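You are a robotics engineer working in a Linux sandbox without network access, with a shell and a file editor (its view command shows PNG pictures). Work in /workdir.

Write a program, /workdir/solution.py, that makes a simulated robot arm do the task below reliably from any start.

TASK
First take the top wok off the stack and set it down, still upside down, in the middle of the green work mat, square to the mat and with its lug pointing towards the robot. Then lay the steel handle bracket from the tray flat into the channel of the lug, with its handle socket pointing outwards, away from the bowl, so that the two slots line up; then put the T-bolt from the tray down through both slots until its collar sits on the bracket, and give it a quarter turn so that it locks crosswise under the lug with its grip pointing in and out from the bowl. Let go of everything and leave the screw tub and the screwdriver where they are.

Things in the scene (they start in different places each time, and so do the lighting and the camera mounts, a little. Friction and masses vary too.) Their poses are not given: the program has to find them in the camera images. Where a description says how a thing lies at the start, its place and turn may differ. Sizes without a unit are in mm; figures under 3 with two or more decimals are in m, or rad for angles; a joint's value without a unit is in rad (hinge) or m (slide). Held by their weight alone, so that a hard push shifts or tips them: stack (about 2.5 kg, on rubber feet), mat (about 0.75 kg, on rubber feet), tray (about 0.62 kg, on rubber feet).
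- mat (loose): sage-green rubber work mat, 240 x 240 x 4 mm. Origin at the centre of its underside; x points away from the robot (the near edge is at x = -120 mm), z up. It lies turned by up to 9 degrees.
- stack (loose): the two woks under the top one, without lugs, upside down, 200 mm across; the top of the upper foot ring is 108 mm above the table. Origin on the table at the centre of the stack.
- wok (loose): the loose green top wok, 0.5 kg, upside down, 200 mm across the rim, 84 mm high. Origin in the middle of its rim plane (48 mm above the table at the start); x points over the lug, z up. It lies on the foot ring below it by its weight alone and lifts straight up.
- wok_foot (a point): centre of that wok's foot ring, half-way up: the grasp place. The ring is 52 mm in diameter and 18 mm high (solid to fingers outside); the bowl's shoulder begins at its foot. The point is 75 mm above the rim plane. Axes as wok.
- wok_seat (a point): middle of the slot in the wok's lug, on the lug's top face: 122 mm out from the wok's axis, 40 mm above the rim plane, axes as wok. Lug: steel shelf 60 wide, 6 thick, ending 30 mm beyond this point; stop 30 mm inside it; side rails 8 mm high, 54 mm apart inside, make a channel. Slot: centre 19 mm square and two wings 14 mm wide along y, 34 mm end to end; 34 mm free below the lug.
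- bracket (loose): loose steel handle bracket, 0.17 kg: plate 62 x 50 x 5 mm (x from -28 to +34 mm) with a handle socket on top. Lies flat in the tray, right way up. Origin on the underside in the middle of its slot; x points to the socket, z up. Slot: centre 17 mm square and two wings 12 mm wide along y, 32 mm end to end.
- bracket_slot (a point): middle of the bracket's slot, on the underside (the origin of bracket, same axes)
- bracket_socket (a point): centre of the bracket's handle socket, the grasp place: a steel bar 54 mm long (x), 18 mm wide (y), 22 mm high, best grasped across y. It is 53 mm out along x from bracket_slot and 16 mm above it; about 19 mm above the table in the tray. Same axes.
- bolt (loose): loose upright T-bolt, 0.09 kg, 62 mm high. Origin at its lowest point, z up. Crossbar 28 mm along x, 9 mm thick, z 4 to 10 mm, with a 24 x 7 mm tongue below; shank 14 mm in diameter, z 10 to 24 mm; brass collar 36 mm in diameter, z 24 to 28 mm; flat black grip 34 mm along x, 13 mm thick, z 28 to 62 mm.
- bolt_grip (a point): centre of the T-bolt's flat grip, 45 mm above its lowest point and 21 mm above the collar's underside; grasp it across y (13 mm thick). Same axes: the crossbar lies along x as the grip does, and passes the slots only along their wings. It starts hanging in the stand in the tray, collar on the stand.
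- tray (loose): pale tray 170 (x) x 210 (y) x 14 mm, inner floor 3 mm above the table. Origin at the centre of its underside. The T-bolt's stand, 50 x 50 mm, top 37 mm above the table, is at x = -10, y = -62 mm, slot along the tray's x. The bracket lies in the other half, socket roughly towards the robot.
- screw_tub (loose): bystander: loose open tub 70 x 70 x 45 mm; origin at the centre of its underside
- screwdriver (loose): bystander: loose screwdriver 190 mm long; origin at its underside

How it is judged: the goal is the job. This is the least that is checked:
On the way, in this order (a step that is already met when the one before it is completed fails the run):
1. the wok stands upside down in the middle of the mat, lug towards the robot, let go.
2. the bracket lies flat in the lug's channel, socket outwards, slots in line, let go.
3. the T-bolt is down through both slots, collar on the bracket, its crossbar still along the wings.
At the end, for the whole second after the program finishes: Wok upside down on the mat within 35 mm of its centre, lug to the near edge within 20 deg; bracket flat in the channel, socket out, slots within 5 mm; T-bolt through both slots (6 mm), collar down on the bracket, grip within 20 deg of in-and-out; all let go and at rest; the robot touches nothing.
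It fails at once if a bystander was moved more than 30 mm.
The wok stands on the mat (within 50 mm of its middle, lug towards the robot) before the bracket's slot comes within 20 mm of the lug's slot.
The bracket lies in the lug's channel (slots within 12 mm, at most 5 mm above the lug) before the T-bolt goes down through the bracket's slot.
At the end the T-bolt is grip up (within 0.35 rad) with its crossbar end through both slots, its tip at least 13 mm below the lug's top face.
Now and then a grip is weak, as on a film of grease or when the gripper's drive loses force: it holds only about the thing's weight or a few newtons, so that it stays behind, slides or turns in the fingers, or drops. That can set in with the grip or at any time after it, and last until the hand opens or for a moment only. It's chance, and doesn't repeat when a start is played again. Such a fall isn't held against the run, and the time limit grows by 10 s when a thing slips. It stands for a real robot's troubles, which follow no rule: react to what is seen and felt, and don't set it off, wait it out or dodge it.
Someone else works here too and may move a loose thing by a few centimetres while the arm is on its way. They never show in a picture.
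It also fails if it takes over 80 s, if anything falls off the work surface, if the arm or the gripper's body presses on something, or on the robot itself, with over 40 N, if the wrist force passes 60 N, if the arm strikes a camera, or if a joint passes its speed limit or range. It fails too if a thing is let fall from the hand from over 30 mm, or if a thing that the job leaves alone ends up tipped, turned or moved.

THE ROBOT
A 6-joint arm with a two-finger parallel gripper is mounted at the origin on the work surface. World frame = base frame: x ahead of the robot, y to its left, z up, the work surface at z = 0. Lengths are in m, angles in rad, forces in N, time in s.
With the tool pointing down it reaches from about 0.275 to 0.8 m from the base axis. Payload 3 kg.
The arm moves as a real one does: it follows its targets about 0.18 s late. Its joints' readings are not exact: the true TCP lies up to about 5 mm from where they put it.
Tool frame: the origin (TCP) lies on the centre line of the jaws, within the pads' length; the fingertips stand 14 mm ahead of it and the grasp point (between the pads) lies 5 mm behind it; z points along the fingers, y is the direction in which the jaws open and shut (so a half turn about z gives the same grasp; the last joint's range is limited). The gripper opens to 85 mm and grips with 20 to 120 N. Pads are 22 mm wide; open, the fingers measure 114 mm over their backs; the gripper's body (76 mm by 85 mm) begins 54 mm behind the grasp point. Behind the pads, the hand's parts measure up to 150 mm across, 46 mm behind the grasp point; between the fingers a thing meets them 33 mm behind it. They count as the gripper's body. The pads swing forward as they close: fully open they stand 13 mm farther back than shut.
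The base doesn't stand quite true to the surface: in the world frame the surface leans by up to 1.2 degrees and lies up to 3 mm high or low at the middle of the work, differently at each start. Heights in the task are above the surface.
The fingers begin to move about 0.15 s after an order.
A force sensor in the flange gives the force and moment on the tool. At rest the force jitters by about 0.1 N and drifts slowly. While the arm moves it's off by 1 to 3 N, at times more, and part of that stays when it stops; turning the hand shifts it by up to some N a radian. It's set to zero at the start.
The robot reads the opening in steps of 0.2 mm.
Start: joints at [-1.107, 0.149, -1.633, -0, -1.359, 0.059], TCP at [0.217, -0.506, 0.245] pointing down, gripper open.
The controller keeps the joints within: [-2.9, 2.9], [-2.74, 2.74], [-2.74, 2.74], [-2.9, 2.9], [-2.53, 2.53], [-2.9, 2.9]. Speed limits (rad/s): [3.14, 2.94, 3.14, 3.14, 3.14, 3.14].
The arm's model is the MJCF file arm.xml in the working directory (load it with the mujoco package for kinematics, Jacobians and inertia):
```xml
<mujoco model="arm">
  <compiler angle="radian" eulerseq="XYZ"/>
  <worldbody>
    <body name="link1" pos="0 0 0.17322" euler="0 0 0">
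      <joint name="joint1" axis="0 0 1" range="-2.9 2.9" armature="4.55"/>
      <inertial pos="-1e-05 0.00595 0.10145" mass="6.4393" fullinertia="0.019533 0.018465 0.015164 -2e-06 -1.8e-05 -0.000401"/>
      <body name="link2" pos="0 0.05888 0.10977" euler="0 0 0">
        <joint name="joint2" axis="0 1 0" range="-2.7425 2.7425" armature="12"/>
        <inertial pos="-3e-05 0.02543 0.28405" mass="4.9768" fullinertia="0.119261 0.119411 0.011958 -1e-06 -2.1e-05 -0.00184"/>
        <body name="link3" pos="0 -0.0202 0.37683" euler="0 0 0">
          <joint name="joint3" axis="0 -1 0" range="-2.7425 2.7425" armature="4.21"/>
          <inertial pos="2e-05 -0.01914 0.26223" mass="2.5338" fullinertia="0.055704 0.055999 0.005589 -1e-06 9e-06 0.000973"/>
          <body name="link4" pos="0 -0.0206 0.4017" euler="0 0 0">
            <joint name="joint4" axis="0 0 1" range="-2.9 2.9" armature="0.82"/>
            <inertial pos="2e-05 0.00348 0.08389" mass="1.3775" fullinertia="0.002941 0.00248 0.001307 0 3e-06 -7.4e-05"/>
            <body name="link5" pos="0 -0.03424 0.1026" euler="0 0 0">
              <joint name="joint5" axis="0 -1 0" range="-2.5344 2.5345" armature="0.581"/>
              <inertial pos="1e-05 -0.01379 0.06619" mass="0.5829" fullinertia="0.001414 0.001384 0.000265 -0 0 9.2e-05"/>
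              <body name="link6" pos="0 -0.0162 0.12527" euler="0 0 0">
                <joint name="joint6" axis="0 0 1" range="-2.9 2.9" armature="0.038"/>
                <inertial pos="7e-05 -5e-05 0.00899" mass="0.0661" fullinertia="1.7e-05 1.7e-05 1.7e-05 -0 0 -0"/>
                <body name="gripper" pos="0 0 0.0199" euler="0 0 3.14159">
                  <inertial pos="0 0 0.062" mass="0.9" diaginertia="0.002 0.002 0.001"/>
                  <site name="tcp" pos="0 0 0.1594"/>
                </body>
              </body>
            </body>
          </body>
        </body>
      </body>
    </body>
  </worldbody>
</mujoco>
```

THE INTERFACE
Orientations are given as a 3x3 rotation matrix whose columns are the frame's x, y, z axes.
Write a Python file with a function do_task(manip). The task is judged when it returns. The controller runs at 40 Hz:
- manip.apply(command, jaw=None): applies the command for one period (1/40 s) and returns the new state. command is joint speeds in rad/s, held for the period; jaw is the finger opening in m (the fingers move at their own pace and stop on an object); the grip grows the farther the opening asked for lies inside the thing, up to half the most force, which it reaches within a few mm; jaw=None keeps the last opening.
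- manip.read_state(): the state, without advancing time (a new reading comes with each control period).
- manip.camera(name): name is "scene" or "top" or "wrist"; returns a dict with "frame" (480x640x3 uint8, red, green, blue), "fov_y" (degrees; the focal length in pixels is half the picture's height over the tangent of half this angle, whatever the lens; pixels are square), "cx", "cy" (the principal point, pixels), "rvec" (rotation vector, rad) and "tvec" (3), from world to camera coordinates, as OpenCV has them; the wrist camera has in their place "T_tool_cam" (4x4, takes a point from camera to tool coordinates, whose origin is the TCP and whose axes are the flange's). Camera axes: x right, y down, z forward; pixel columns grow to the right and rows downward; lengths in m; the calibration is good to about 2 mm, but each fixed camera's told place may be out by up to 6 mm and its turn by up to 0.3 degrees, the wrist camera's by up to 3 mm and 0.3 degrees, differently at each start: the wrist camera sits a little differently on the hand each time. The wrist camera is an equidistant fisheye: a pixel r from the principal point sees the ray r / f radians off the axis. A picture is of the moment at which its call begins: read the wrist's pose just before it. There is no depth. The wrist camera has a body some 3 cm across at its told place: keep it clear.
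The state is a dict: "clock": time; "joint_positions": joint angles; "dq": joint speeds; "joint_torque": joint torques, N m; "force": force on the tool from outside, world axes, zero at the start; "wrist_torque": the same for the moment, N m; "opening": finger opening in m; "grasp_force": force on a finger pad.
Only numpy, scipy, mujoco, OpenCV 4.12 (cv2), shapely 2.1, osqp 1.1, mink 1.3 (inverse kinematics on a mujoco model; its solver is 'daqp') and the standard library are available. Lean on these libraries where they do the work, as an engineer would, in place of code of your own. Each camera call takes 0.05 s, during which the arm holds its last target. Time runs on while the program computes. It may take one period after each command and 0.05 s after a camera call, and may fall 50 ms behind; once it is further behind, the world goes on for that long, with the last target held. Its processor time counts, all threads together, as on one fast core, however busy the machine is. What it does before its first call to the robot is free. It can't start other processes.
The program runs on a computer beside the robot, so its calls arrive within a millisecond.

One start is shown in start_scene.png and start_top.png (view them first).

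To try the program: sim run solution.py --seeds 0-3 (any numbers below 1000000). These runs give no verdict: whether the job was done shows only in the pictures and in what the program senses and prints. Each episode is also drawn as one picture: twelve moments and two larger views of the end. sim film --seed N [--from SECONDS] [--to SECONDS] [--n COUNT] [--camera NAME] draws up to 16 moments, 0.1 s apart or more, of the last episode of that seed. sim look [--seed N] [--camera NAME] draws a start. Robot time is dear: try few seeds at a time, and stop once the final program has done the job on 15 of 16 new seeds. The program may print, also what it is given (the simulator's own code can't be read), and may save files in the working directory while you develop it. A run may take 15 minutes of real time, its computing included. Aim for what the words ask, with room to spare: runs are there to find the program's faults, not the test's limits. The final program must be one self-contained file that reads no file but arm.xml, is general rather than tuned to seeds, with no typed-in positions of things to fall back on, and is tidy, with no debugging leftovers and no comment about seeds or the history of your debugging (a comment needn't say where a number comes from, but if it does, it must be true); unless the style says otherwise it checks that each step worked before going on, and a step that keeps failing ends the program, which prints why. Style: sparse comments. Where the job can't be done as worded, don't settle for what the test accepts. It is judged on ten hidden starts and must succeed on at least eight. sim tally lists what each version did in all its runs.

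View /workdir/start_scene.png

View /workdir/start_top.png

```bash
cd /workdir; ls -la; cat arm.xml | head -5; sim --help; nproc; python -V
```

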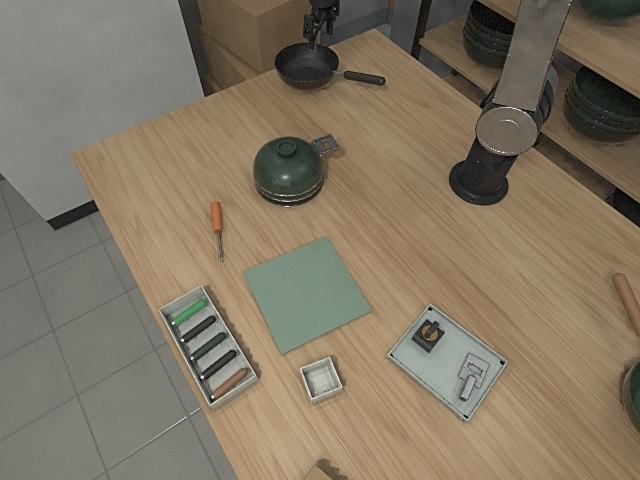

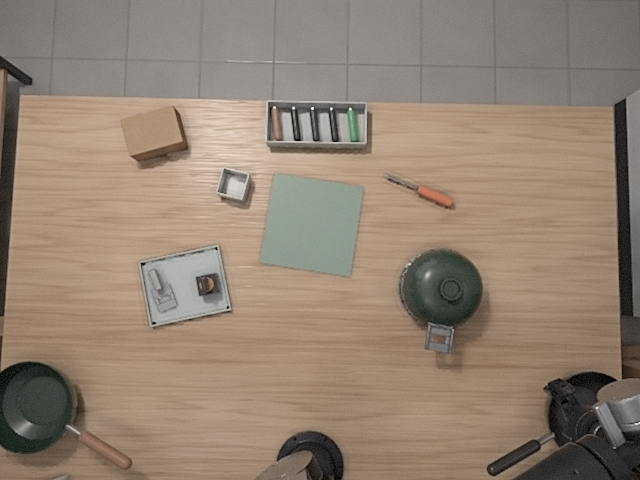

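```text
total 848
drwxr-xr-x  3 agent agent   4096 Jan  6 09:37 .
drwxr-xr-x 23 root  root    4096 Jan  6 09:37 ..
-rw-r--r--  1 agent agent   2088 Jan  1  1970 arm.xml
drwxr-xr-x  2 agent agent   4096 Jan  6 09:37 pics
-rw-r--r--  1 agent agent 438545 Jan  1  1970 start_scene.png
-rw-r--r--  1 agent agent 406418 Jan  1  1970 start_top.png
<mujoco model="arm">
  <compiler angle="radian" eulerseq="XYZ"/>
  <worldbody>
    <body name="link1" pos="0 0 0.17322" euler="0 0 0">
      <joint name="joint1" axis="0 0 1" range="-2.9 2.9" armature="4.55"/>
usage: sim [-h] {run,look,film,tally} ...

positional arguments:
  {run,look,film,tally}

options:
  -h, --help            show this help message and exit
4
Python 3.13.15
```

```bash
cd /workdir; for c in run look film tally; do sim $c --help; done; ls pics; for s in 1 2 3 4 5 6; do sim look --seed $s --camera top; done
```

```text
usage: sim run [-h] [--seeds SEEDS] [--film] program

positional arguments:
  program

options:
  -h, --help     show this help message and exit
  --seeds SEEDS
  --film
usage: sim look [-h] [--seed SEED] [--camera CAMERA]

options:
  -h, --help       show this help message and exit
  --seed SEED
  --camera CAMERA
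usage: sim film [-h] [--seed SEED] [--from START] [--to STOP] [--n N]
                [--camera CAMERA]

options:
  -h, --help       show this help message and exit
  --seed SEED
  --from START
  --to STOP
  --n N
  --camera CAMERA
usage: sim tally [-h] [program]

positional arguments:
  program

options:
  -h, --help  show this help message and exit
picture: /workdir/pics/look_1.png
picture: /workdir/pics/look_2.png
picture: /workdir/pics/look_3.png
picture: /workdir/pics/look_4.png
picture: /workdir/pics/look_5.png
picture: /workdir/pics/look_6.png
```

```bash
cd /workdir; python -c "
import cv2,numpy as np
ims=[cv2.imread(f'pics/look_{i}.png') for i in range(1,7)]
print(ims[0].shape)
cv2.imwrite('m.png',np.vstack([np.hstack(ims[:3]),np.hstack(ims[3:])]))"; sim look --seed 1 --camera wrist
```

View /workdir/m.png

View /workdir/pics/look_1.png

```text
(480, 640, 3)
picture: /workdir/pics/look_7.png
```

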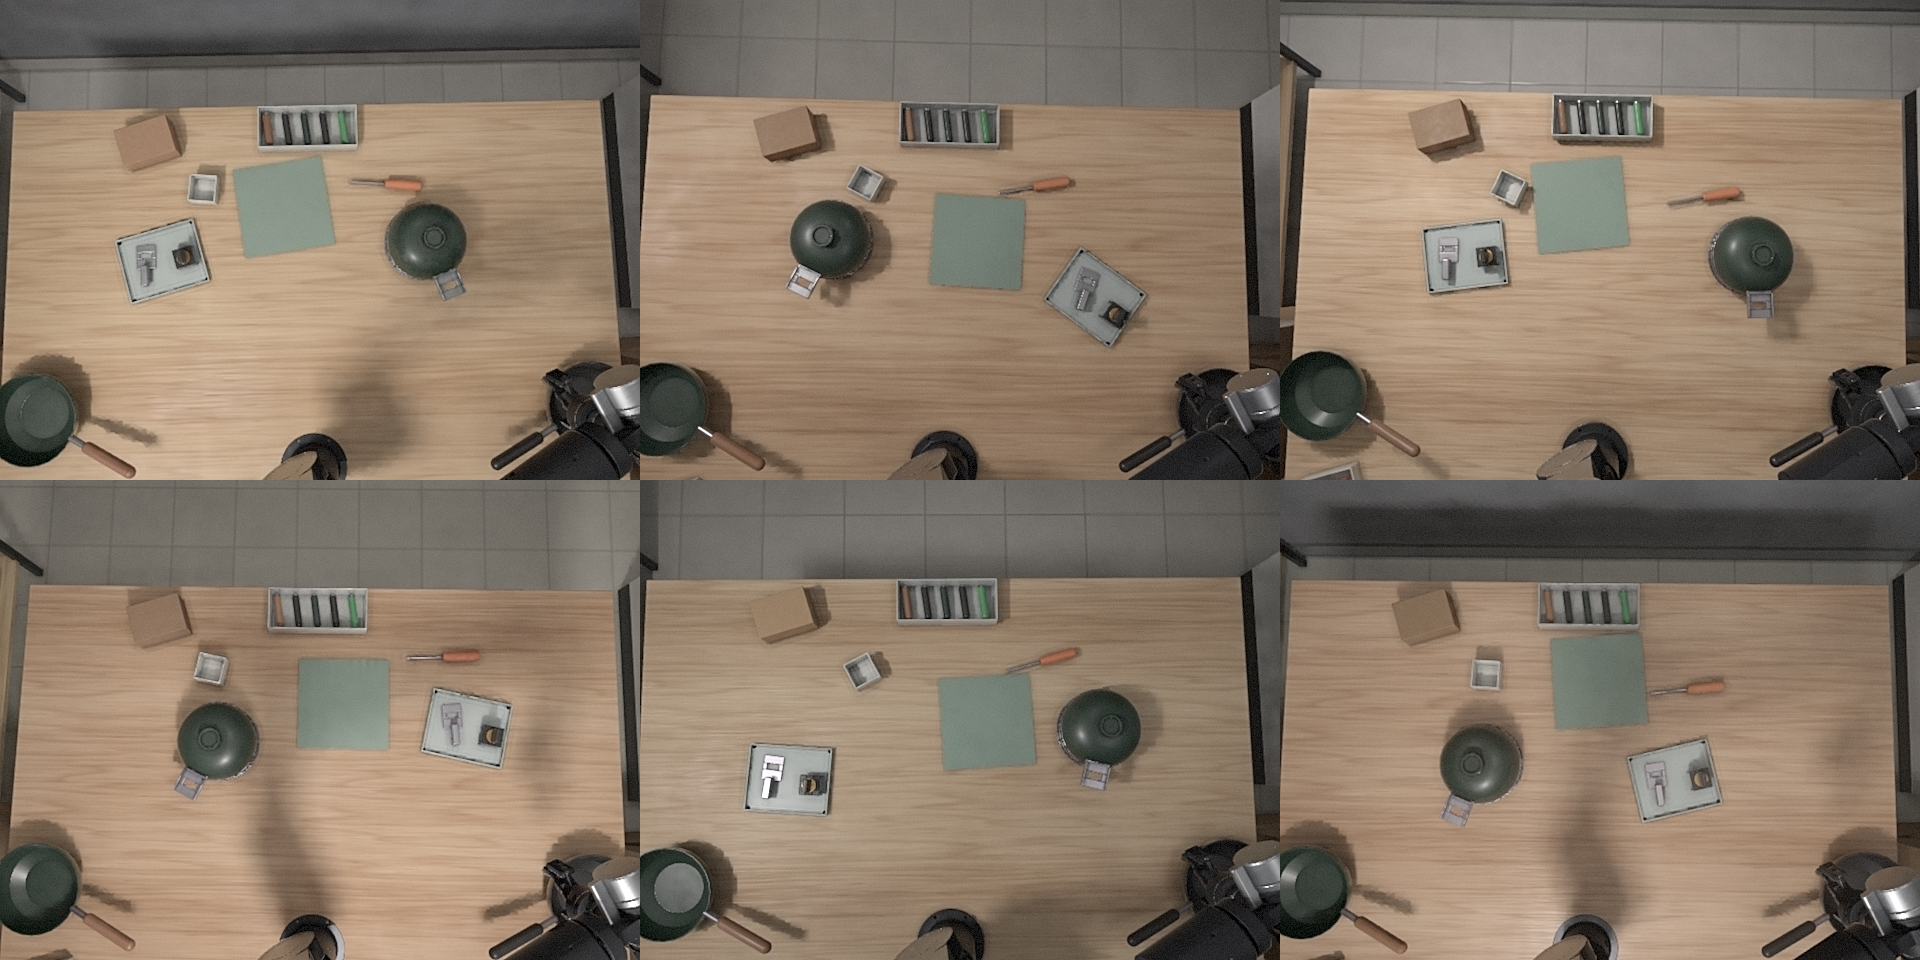

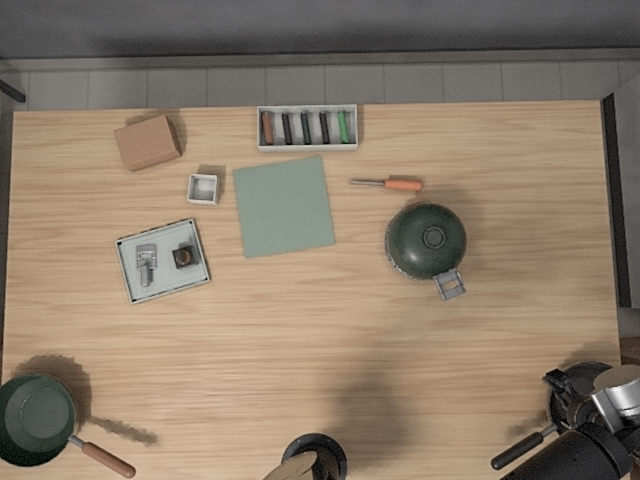

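View /workdir/pics/look_7.png

```bash
cd /workdir; for s in 7 8 9 10 11 12 13 14 15 16 17 18; do sim look --seed $s --camera top; done;  python -c "
import cv2,numpy as np
ims=[cv2.imread(f'pics/look_{i}.png')[80:380,60:560] for i in range(8,20)]
cv2.imwrite('m.png',np.vstack([np.hstack(ims[i:i+4]) for i in (0,4,8)]))"
```

View /workdir/m.png

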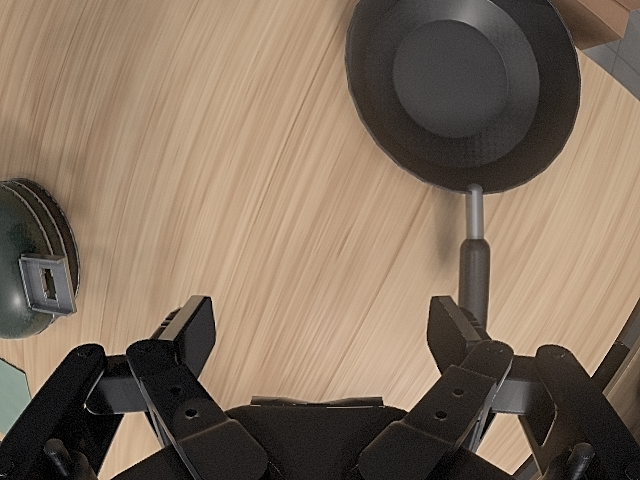

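```text
picture: /workdir/pics/look_8.png
picture: /workdir/pics/look_9.png
picture: /workdir/pics/look_10.png
picture: /workdir/pics/look_11.png
picture: /workdir/pics/look_12.png
picture: /workdir/pics/look_13.png
picture: /workdir/pics/look_14.png
picture: /workdir/pics/look_15.png
picture: /workdir/pics/look_16.png
picture: /workdir/pics/look_17.png
picture: /workdir/pics/look_18.png
picture: /workdir/pics/look_19.png
```

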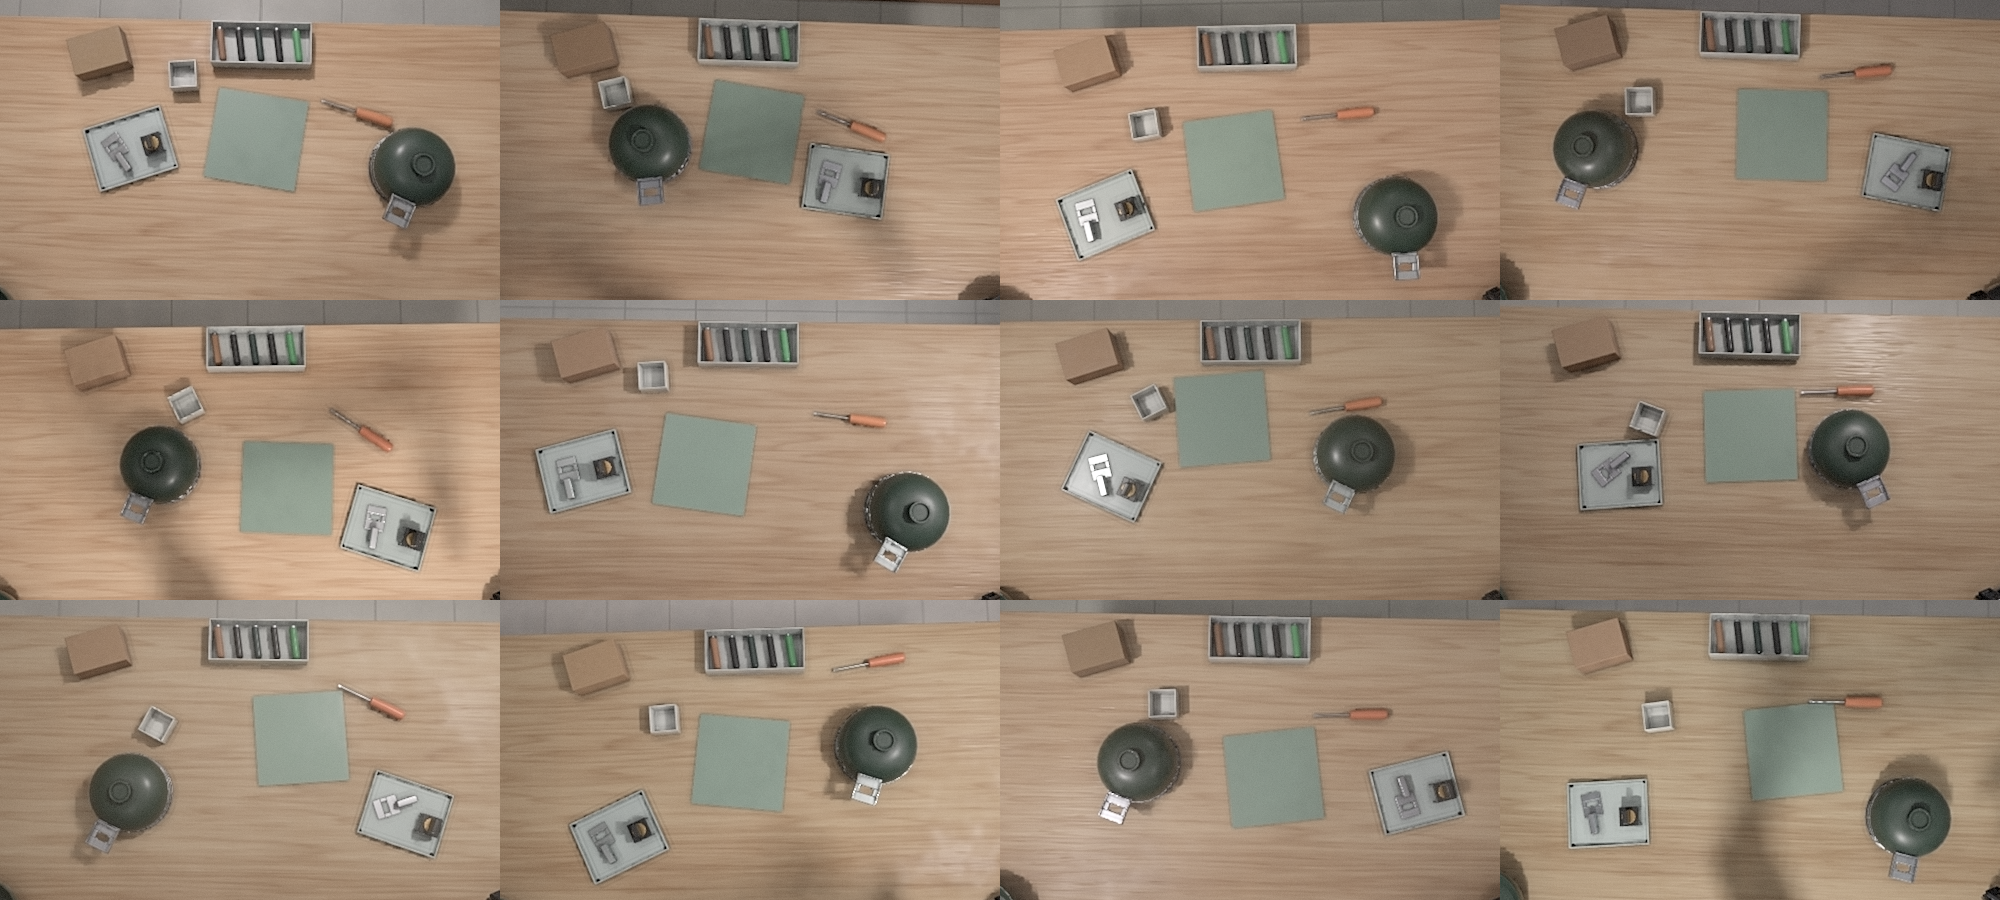

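```bash
mkdir -p /workdir/dev/data; cd /workdir; cat > dev/e1.py <<'E'
import numpy as np, mujoco, pickle, cv2, time
from scipy.spatial.transform import Rotation as Rot
m=mujoco.MjModel.from_xml_path('arm.xml'); d=mujoco.MjData(m)
def fk(q):
    d.qpos[:]=q; mujoco.mj_kinematics(m,d); mujoco.mj_comPos(m,d)
    return d.site_xpos[0].copy(), d.site_xmat[0].reshape(3,3).copy()
def ik(p,R,q):
    q=q.copy(); J=np.zeros((6,6))
    for i in range(30):
        p0,R0=fk(q); e=np.r_[p-p0,Rot.from_matrix(R@R0.T).as_rotvec()]
        if np.abs(e).max()<1e-6: break
        mujoco.mj_jacSite(m,d,J[:3],J[3:],0); dq=np.linalg.solve(J,e); q+=dq*min(1,0.3/np.abs(dq).max())
    return q
def do_task(manip):
    s=manip.read_state(); print(s); qc=np.array(s['joint_positions']); print(fk(qc))
    log=[]; shots=[]
    def snap(n):
        s=manip.read_state(); c=manip.camera(n); shots.append((n,s,c)); return c
    for n in('top','scene','wrist'):
        c=snap(n); print({k:v for k,v in c.items() if k!='frame'})
    def go(p,yaw,T=1.5,jaw=None):
        nonlocal qc
        R=Rot.from_euler('z',yaw).as_matrix()@R00
        q1=ik(np.array(p),R,qc); q0=qc.copy(); n=int(T*40)
        for i in range(1,n+21):
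            u=min(1,i/n); q=q0+(q1-q0)*(10*u**3-15*u**4+6*u**5)
            s=manip.apply((q-qc)*40,jaw); qc=q; log.append((qc.copy(),s))
    q=qc.copy(); q[0]=0; q[5]=0; R00=np.round(fk(q)[1]); print(R00)
    c=shots[0][2]; f=240/np.tan(np.radians(c['fov_y'])/2); R=cv2.Rodrigues(np.array(c['rvec']))[0]; o=-R.T@np.array(c['tvec'])
    def bp(u,v,z):
        r=R.T@np.array([(u-c['cx'])/f,(v-c['cy'])/f,1]); return o+r*(z-o[2])/r[2]
    foot=bp(434,237,.132); lug=bp(450,284,.088); br=bp(147,255,.008); bo=bp(183,256,.07); mat=bp(284,207,0)
    print(foot,lug,br,bo,mat)
    go(foot+[-.08,0,.12],0); snap('wrist')
    go(foot+[-.03,0,.06],0,1); snap('wrist')
    go(lug+[-.05,0,.09],0,1); snap('wrist')
    go(lug+[-.05,0,.04],0,1); snap('wrist')
    go(lug+[-.05,0,.16],0,1); snap('wrist')
    go(mat+[-.08,0,.25],0); snap('wrist'); snap('top'); snap('scene')
    go(br+[-.05,0,.16],0); snap('wrist')
    go(br+[-.05,0,.09],0,1); snap('wrist')
    go(bo+[-.03,0,.06],0,1); snap('wrist')
    go(bo+[0,-.03,.06],1.57,1.5); snap('wrist')
    go(bo+[0,-.03,.1],1.57,1,0.04); snap('wrist')
    go(bo+[0,-.03,.1],1.57,1,0.015); snap('wrist')
    go(bo+[0,-.03,.1],1.57,.5,0.0); snap('wrist')
    pickle.dump((log,shots),open('dev/data/e1.pkl','wb'))
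E
time sim run dev/e1.py --seeds 1
```

```text
seed 1: ran (23.2 s)
  peaks (forces smoothed over 0.04 s; joint_speed as a share of its limit): {'wrist_N': 1.29, 'joint_speed': 0.61}
  printed:
    {'clock': 0.0, 'joint_positions': array([-1.10711153e+00,  1.49611433e-01, -1.63354244e+00,  6.20553526e-05,
           -1.35949795e+00,  5.89103617e-02]), 'dq': array([-1.81327590e-04,  2.01665765e-04, -1.02339562e-03, -6.04879611e-05,
            1.16427713e-03,  3.26060515e-04]), 'joint_torque': array([ 3.72332954e-01, -2.50909065e+01,  2.02224144e+01, -6.63166925e-01,
            2.72084306e-02,  5.11646530e-03]), 'force': array([0., 0., 0.]), 'wrist_torque': array([0.00618773, 0.00412492, 0.00233161]), 'grasp_force': 0.0, 'opening': 0.085466}
    (array([ 0.21652987, -0.50533193,  0.24474874]), array([[ 3.93801660e-01, -9.19195342e-01, -4.19441625e-04],
           [-9.19194826e-01, -3.93801883e-01,  9.74469053e-04],
           [-1.06090432e-03,  1.80104049e-06, -9.99999437e-01]]))
    {'fov_y': 53.37045735887846, 'cx': 319.06924812058446, 'cy': 242.93899926603393, 'rvec': array([ 2.15845541, -2.20248343,  0.0864606 ]), 'tvec': array([-0.00444328,  0.56383092,  1.21551812])}
    {'fov_y': 59.93063381108388, 'cx': 321.3730147544277, 'cy': 247.34629744279482, 'rvec': array([ 0.90927378,  2.71072872, -0.74425216]), 'tvec': array([ 0.43820708, -0.23536339,  1.23190118])}
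    {'fov_y': 65.49422099282283, 'cx': 326.2975285730965, 'cy': 236.5603181595158, 'T_tool_cam': array([[-1.68822912e-04, -9.63726583e-01, -2.66891446e-01,
             6.72888919e-02],
           [ 9.99999435e-01, -4.42757464e-04,  9.66214258e-04,
             3.68069564e-04],
           [-1.04933455e-03, -2.66891132e-01,  9.63726114e-01,
            -1.29199790e-01],
           [ 0.00000000e+00,  0.00000000e+00,  0.00000000e+00,
             1.00000000e+00]])}
    [[ 1. -0. -0.]
     [-0. -1.  0.]
     [-0. -0. -1.]]
    [ 0.56346795 -0.28772575  0.132     ] [ 0.45155571 -0.3328464   0.088     ] [0.54221939 0.43534159 0.008     ] [0.53408886 0.32334713 0.07      ] [0.66304245 0.07536127 0.        ]
seed 1 drawn, picture: /workdir/pics/film_1_1.png
1 run

real	0m24.662s
user	0m0.023s
sys	0m0.008s
```

```bash
cd /workdir; python -c "
import pickle,cv2,numpy as np
log,shots=pickle.load(open('dev/data/e1.pkl','rb'))
ims=[c['frame'][...,::-1] for n,s,c in shots[3:] if n=='wrist']
print(len(ims))
for i,x in enumerate(ims): cv2.imwrite(f'dev/data/w{i}.png',x)
cv2.imwrite('m.png',np.vstack([np.hstack(ims[i:i+3]) for i in (0,3)]))
cv2.imwrite('m2.png',np.vstack([np.hstack(ims[i:i+3]) for i in (6,9)]))
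qc=np.array([l[0] for l in log]);q=np.array([l[1]['joint_positions'] for l in log]);t=np.array([l[1]['clock'] for l in log])
np.set_printoptions(precision=4,suppress=True,linewidth=150)
for i in range(0,85,4): print(round(t[i],3),qc[i]-q[i],log[i][1]['force'])
for n,s,c in shots: print(n,s['clock'],s['opening'],s['force'],s['wrist_torque'])
for lag in range(4,10): print(lag,np.abs(qc[:70]-q[lag:70+lag]).max())
print([round(l[1]['opening'],4) for l in log[-160:]])
"
```

View /workdir/m.png

View /workdir/m2.png

```text
13
0.175 [ 0.  0. -0. -0.  0.  0.] [ 0.0298 -0.0751 -0.1803]
0.275 [ 0.0032  0.0002  0.0002 -0.     -0.0001 -0.0027] [-0.1138 -0.1038 -0.2784]
0.375 [ 0.0167  0.0008  0.0013  0.     -0.0004 -0.0141] [-0.3609 -0.1076 -0.1869]
0.475 [ 0.0388  0.0021  0.0034 -0.     -0.0012 -0.0297] [-0.5632  0.1825  0.184 ]
0.575 [ 0.0631  0.0041  0.0067  0.     -0.0024 -0.0497] [-0.0697  0.5203  0.8105]
0.675 [ 0.0872  0.0067  0.0098 -0.     -0.004  -0.0709] [-0.8425  0.3772 -0.8444]
0.775 [ 0.1093  0.0098  0.0111  0.     -0.0059 -0.0897] [ 0.3568  1.2002 -1.3578]
0.875 [ 0.1255  0.0108  0.0121 -0.     -0.0075 -0.1035] [ 0.8223  1.1282 -0.0065]
0.975 [ 0.1337  0.011   0.0128 -0.0001 -0.0071 -0.1107] [ 2.824   1.8947 -0.3629]
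1.075 [ 0.1325  0.0108  0.0127 -0.0001 -0.0072 -0.1103] [1.597  3.9719 0.5313]
1.175 [ 0.1223  0.0104  0.0119 -0.0001 -0.0069 -0.1024] [ 1.7048  4.3665 -1.3928]
1.275 [ 0.104   0.0096  0.0105 -0.0001 -0.0064 -0.0878] [3.732  6.5337 0.7751]
1.375 [ 0.0801  0.0085  0.0088 -0.0001 -0.0058 -0.0684] [4.0655 7.4881 0.4954]
1.475 [ 0.0536  0.0073  0.0069 -0.0001 -0.005  -0.0468] [4.0155 8.3463 0.3206]
1.575 [ 0.0288  0.0062  0.0051 -0.0001 -0.0042 -0.0263] [ 3.1555  8.6911 -0.6676]
1.675 [ 0.0116  0.0043  0.0028 -0.0001 -0.0024 -0.0115] [ 2.5066  8.4401 -0.0632]
1.775 [ 0.0042  0.0026  0.0012 -0.0001 -0.0015 -0.0044] [ 2.578   8.1829 -0.0882]
1.875 [ 0.0019  0.0015  0.0004 -0.0001 -0.0009 -0.0016] [ 2.8472  7.9326 -0.0043]
1.975 [ 0.0013  0.001   0.     -0.0001 -0.0006 -0.0006] [2.7301 7.7367 0.1088]
2.075 [ 0.0009  0.0007 -0.0002 -0.0001 -0.0003 -0.0002] [ 2.7784  7.7724 -0.0154]
2.225 [ 0.0005  0.0006 -0.0004 -0.0001 -0.0002 -0.    ] [2.9467 7.975  0.1395]
2.325 [ 0.0009  0.0029  0.0004 -0.0001  0.0014  0.0006] [ 2.6298  7.7925 -0.0118]
top 0.0 0.085466 [0. 0. 0.] [0.0062 0.0041 0.0023]
scene 0.05 0.085466 [-0.0248  0.0235  0.1741] [ 0.0073 -0.0016  0.0024]
wrist 0.1 0.085466 [ 0.2053 -0.031   0.0378] [ 0.0011 -0.005  -0.0082]
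wrist 2.15 0.085466 [2.5946 7.8901 0.0075] [ 0.039  -0.0094  0.1466]
wrist 3.7 0.085466 [2.7354 8.2013 0.0033] [ 0.0435 -0.0085  0.1383]
wrist 5.25 0.085466 [3.0823 8.364  0.0192] [ 0.0385 -0.0189  0.1454]
wrist 6.8 0.085466 [2.9897 8.274  0.045 ] [ 0.0364 -0.0213  0.1537]
wrist 8.35 0.085466 [ 2.8279  7.9883 -0.2157] [ 0.04   -0.0109  0.1417]
wrist 10.4 0.085466 [3.1274 7.9254 0.144 ] [ 0.0391 -0.0157  0.1437]
top 10.45 0.085466 [3.1065 7.9984 0.445 ] [ 0.0346 -0.0182  0.1487]
scene 10.5 0.085466 [3.0457 7.8614 0.3514] [ 0.0376 -0.0099  0.1343]
wrist 12.55 0.085466 [2.985  7.787  0.4597] [ 0.0342 -0.0187  0.1422]
wrist 14.1 0.085466 [2.5889 8.4956 0.2354] [ 0.045  -0.0059  0.1432]
wrist 15.65 0.085466 [ 3.0293  8.2025 -0.2125] [ 0.0326 -0.0101  0.146 ]
wrist 17.7 0.085466 [-6.4644 13.9347 -0.1295] [0.0661 0.0315 0.1737]
wrist 19.25 0.040015 [-6.186  13.1967  0.0905] [0.0632 0.0377 0.1679]
wrist 20.8 0.014949 [-6.1597 13.2503 -0.4143] [0.0595 0.031  0.164 ]
wrist 21.85 0.0 [-6.2193 13.3071 -0.2448] [0.0623 0.0349 0.1518]
4 0.058648042712619586
5 0.03979286997501219
6 0.021532443033136728
7 0.009223717496043844
8 0.022348095254735287
9 0.0395939664787327
[0.0855, 0.0855, 0.0855, 0.0855, 0.0855, 0.0855, 0.0831, 0.0799, 0.0766, 0.0732, 0.0698, 0.0663, 0.0627, 0.059, 0.0554, 0.0516, 0.0479, 0.0439, 0.0408, 0.0402, 0.04, 0.04, 0.04, 0.04, 0.04, 0.04, 0.04, 0.04, 0.04, 0.04, 0.04, 0.04, 0.04, 0.04, 0.04, 0.04, 0.04, 0.04, 0.04, 0.04, 0.04, 0.04, 0.04, 0.04, 0.04, 0.04, 0.04, 0.04, 0.04, 0.04, 0.04, 0.04, 0.04, 0.04, 0.04, 0.04, 0.04, 0.04, 0.04, 0.04, 0.04, 0.04, 0.04, 0.04, 0.04, 0.04, 0.0376, 0.0341, 0.0305, 0.0267, 0.023, 0.0192, 0.016, 0.0151, 0.0151, 0.0149, 0.0149, 0.0149, 0.0149, 0.0149, 0.0149, 0.0149, 0.0149, 0.0149, 0.0149, 0.0149, 0.0149, 0.0149, 0.0149, 0.0149, 0.0149, 0.0149, 0.0149, 0.0149, 0.0149, 0.0149, 0.0149, 0.0149, 0.0149, 0.0149, 0.0149, 0.0149, 0.0149, 0.0149, 0.0149, 0.0149, 0.0149, 0.0149, 0.0149, 0.0149, 0.0149, 0.0149, 0.0149, 0.0149, 0.0149, 0.0149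, 0.0149, 0.0149, 0.0149, 0.0149, 0.0149, 0.0149, 0.0149, 0.0149, 0.0149, 0.0149, 0.0125, 0.0091, 0.0054, 0.0017, 0.0003, 0.0, 0.0, 0.0, 0.0, 0.0, 0.0, 0.0, 0.0, 0.0, 0.0, 0.0, 0.0, 0.0, 0.0, 0.0, 0.0, 0.0, 0.0, 0.0, 0.0, 0.0, 0.0, 0.0, 0.0, 0.0, 0.0, 0.0, 0.0, 0.0]
```

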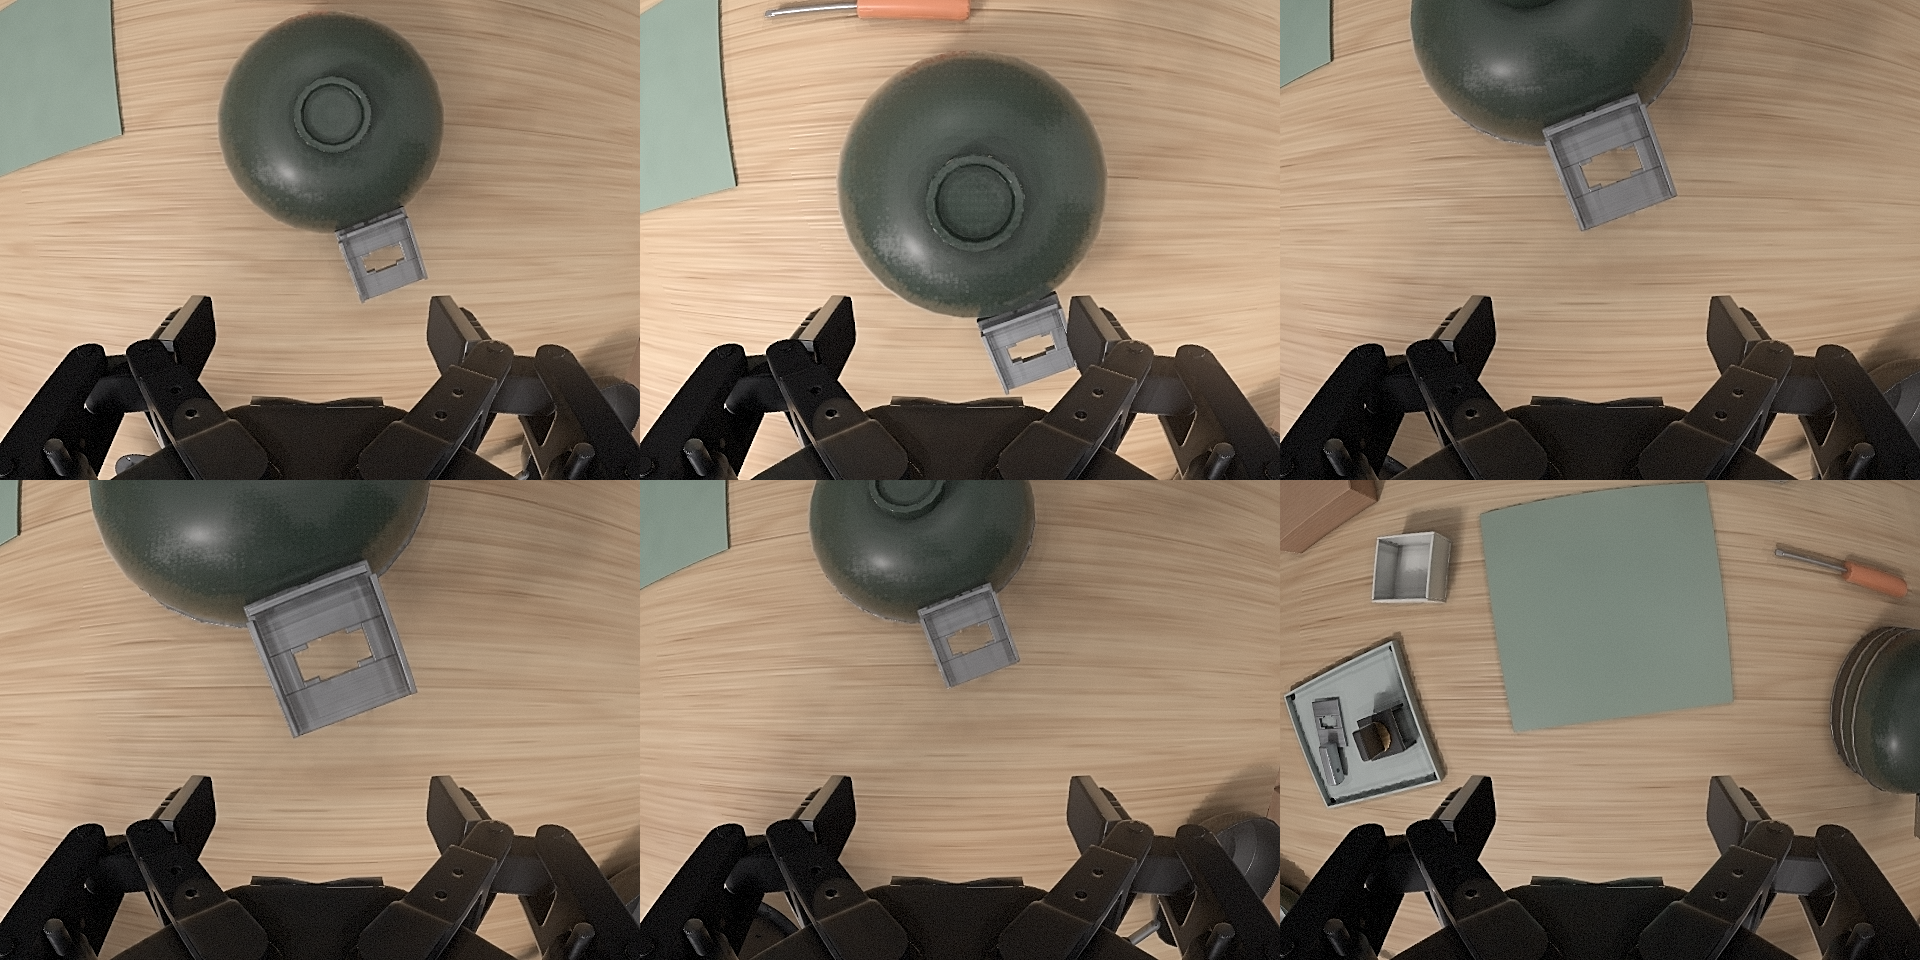

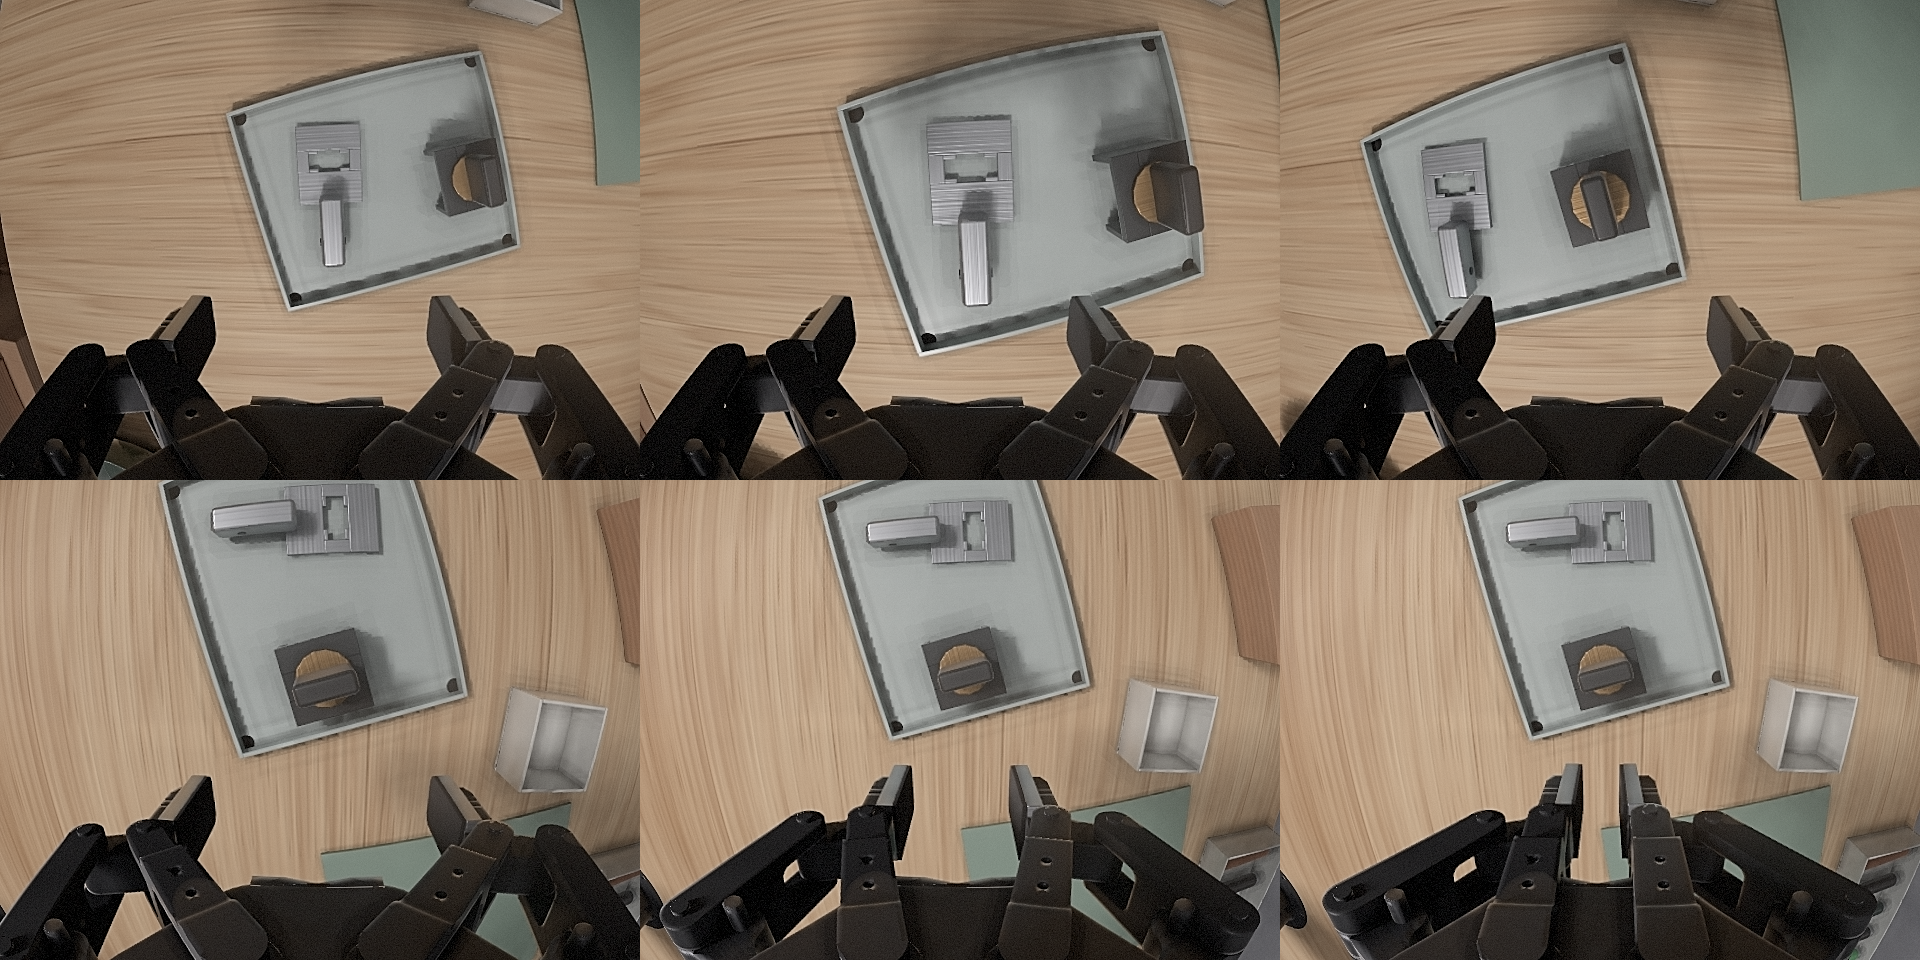

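```bash
cd /workdir; python -c "
import cv2,numpy as np
def crop(i,x,y,s=220):
    im=cv2.imread(f'dev/data/w{i}.png'); return cv2.resize(im[y:y+s,x:x+s],(660,660),interpolation=cv2.INTER_CUBIC)
a=[crop(3,220,60),crop(1,270,190),crop(7,220,100),crop(8,230,110,170),crop(9,240,110,170),crop(7,420,90)]
cv2.imwrite('m.png',np.vstack([np.hstack(a[:3]),np.hstack(a[3:])]))
import pickle
log,shots=pickle.load(open('dev/data/e1.pkl','rb'))
t=shots[0][2]['frame'][...,::-1]; s=shots[1][2]['frame'][...,::-1]
cv2.imwrite('m2.png',np.vstack([cv2.resize(t[140:320,90:490],None,fx=4,fy=4,interpolation=cv2.INTER_CUBIC),np.hstack([cv2.resize(s,(800,600)),cv2.resize(cv2.imread('dev/data/w12.png'),(800,600))])]))
"
```

View /workdir/m.png

View /workdir/m2.png

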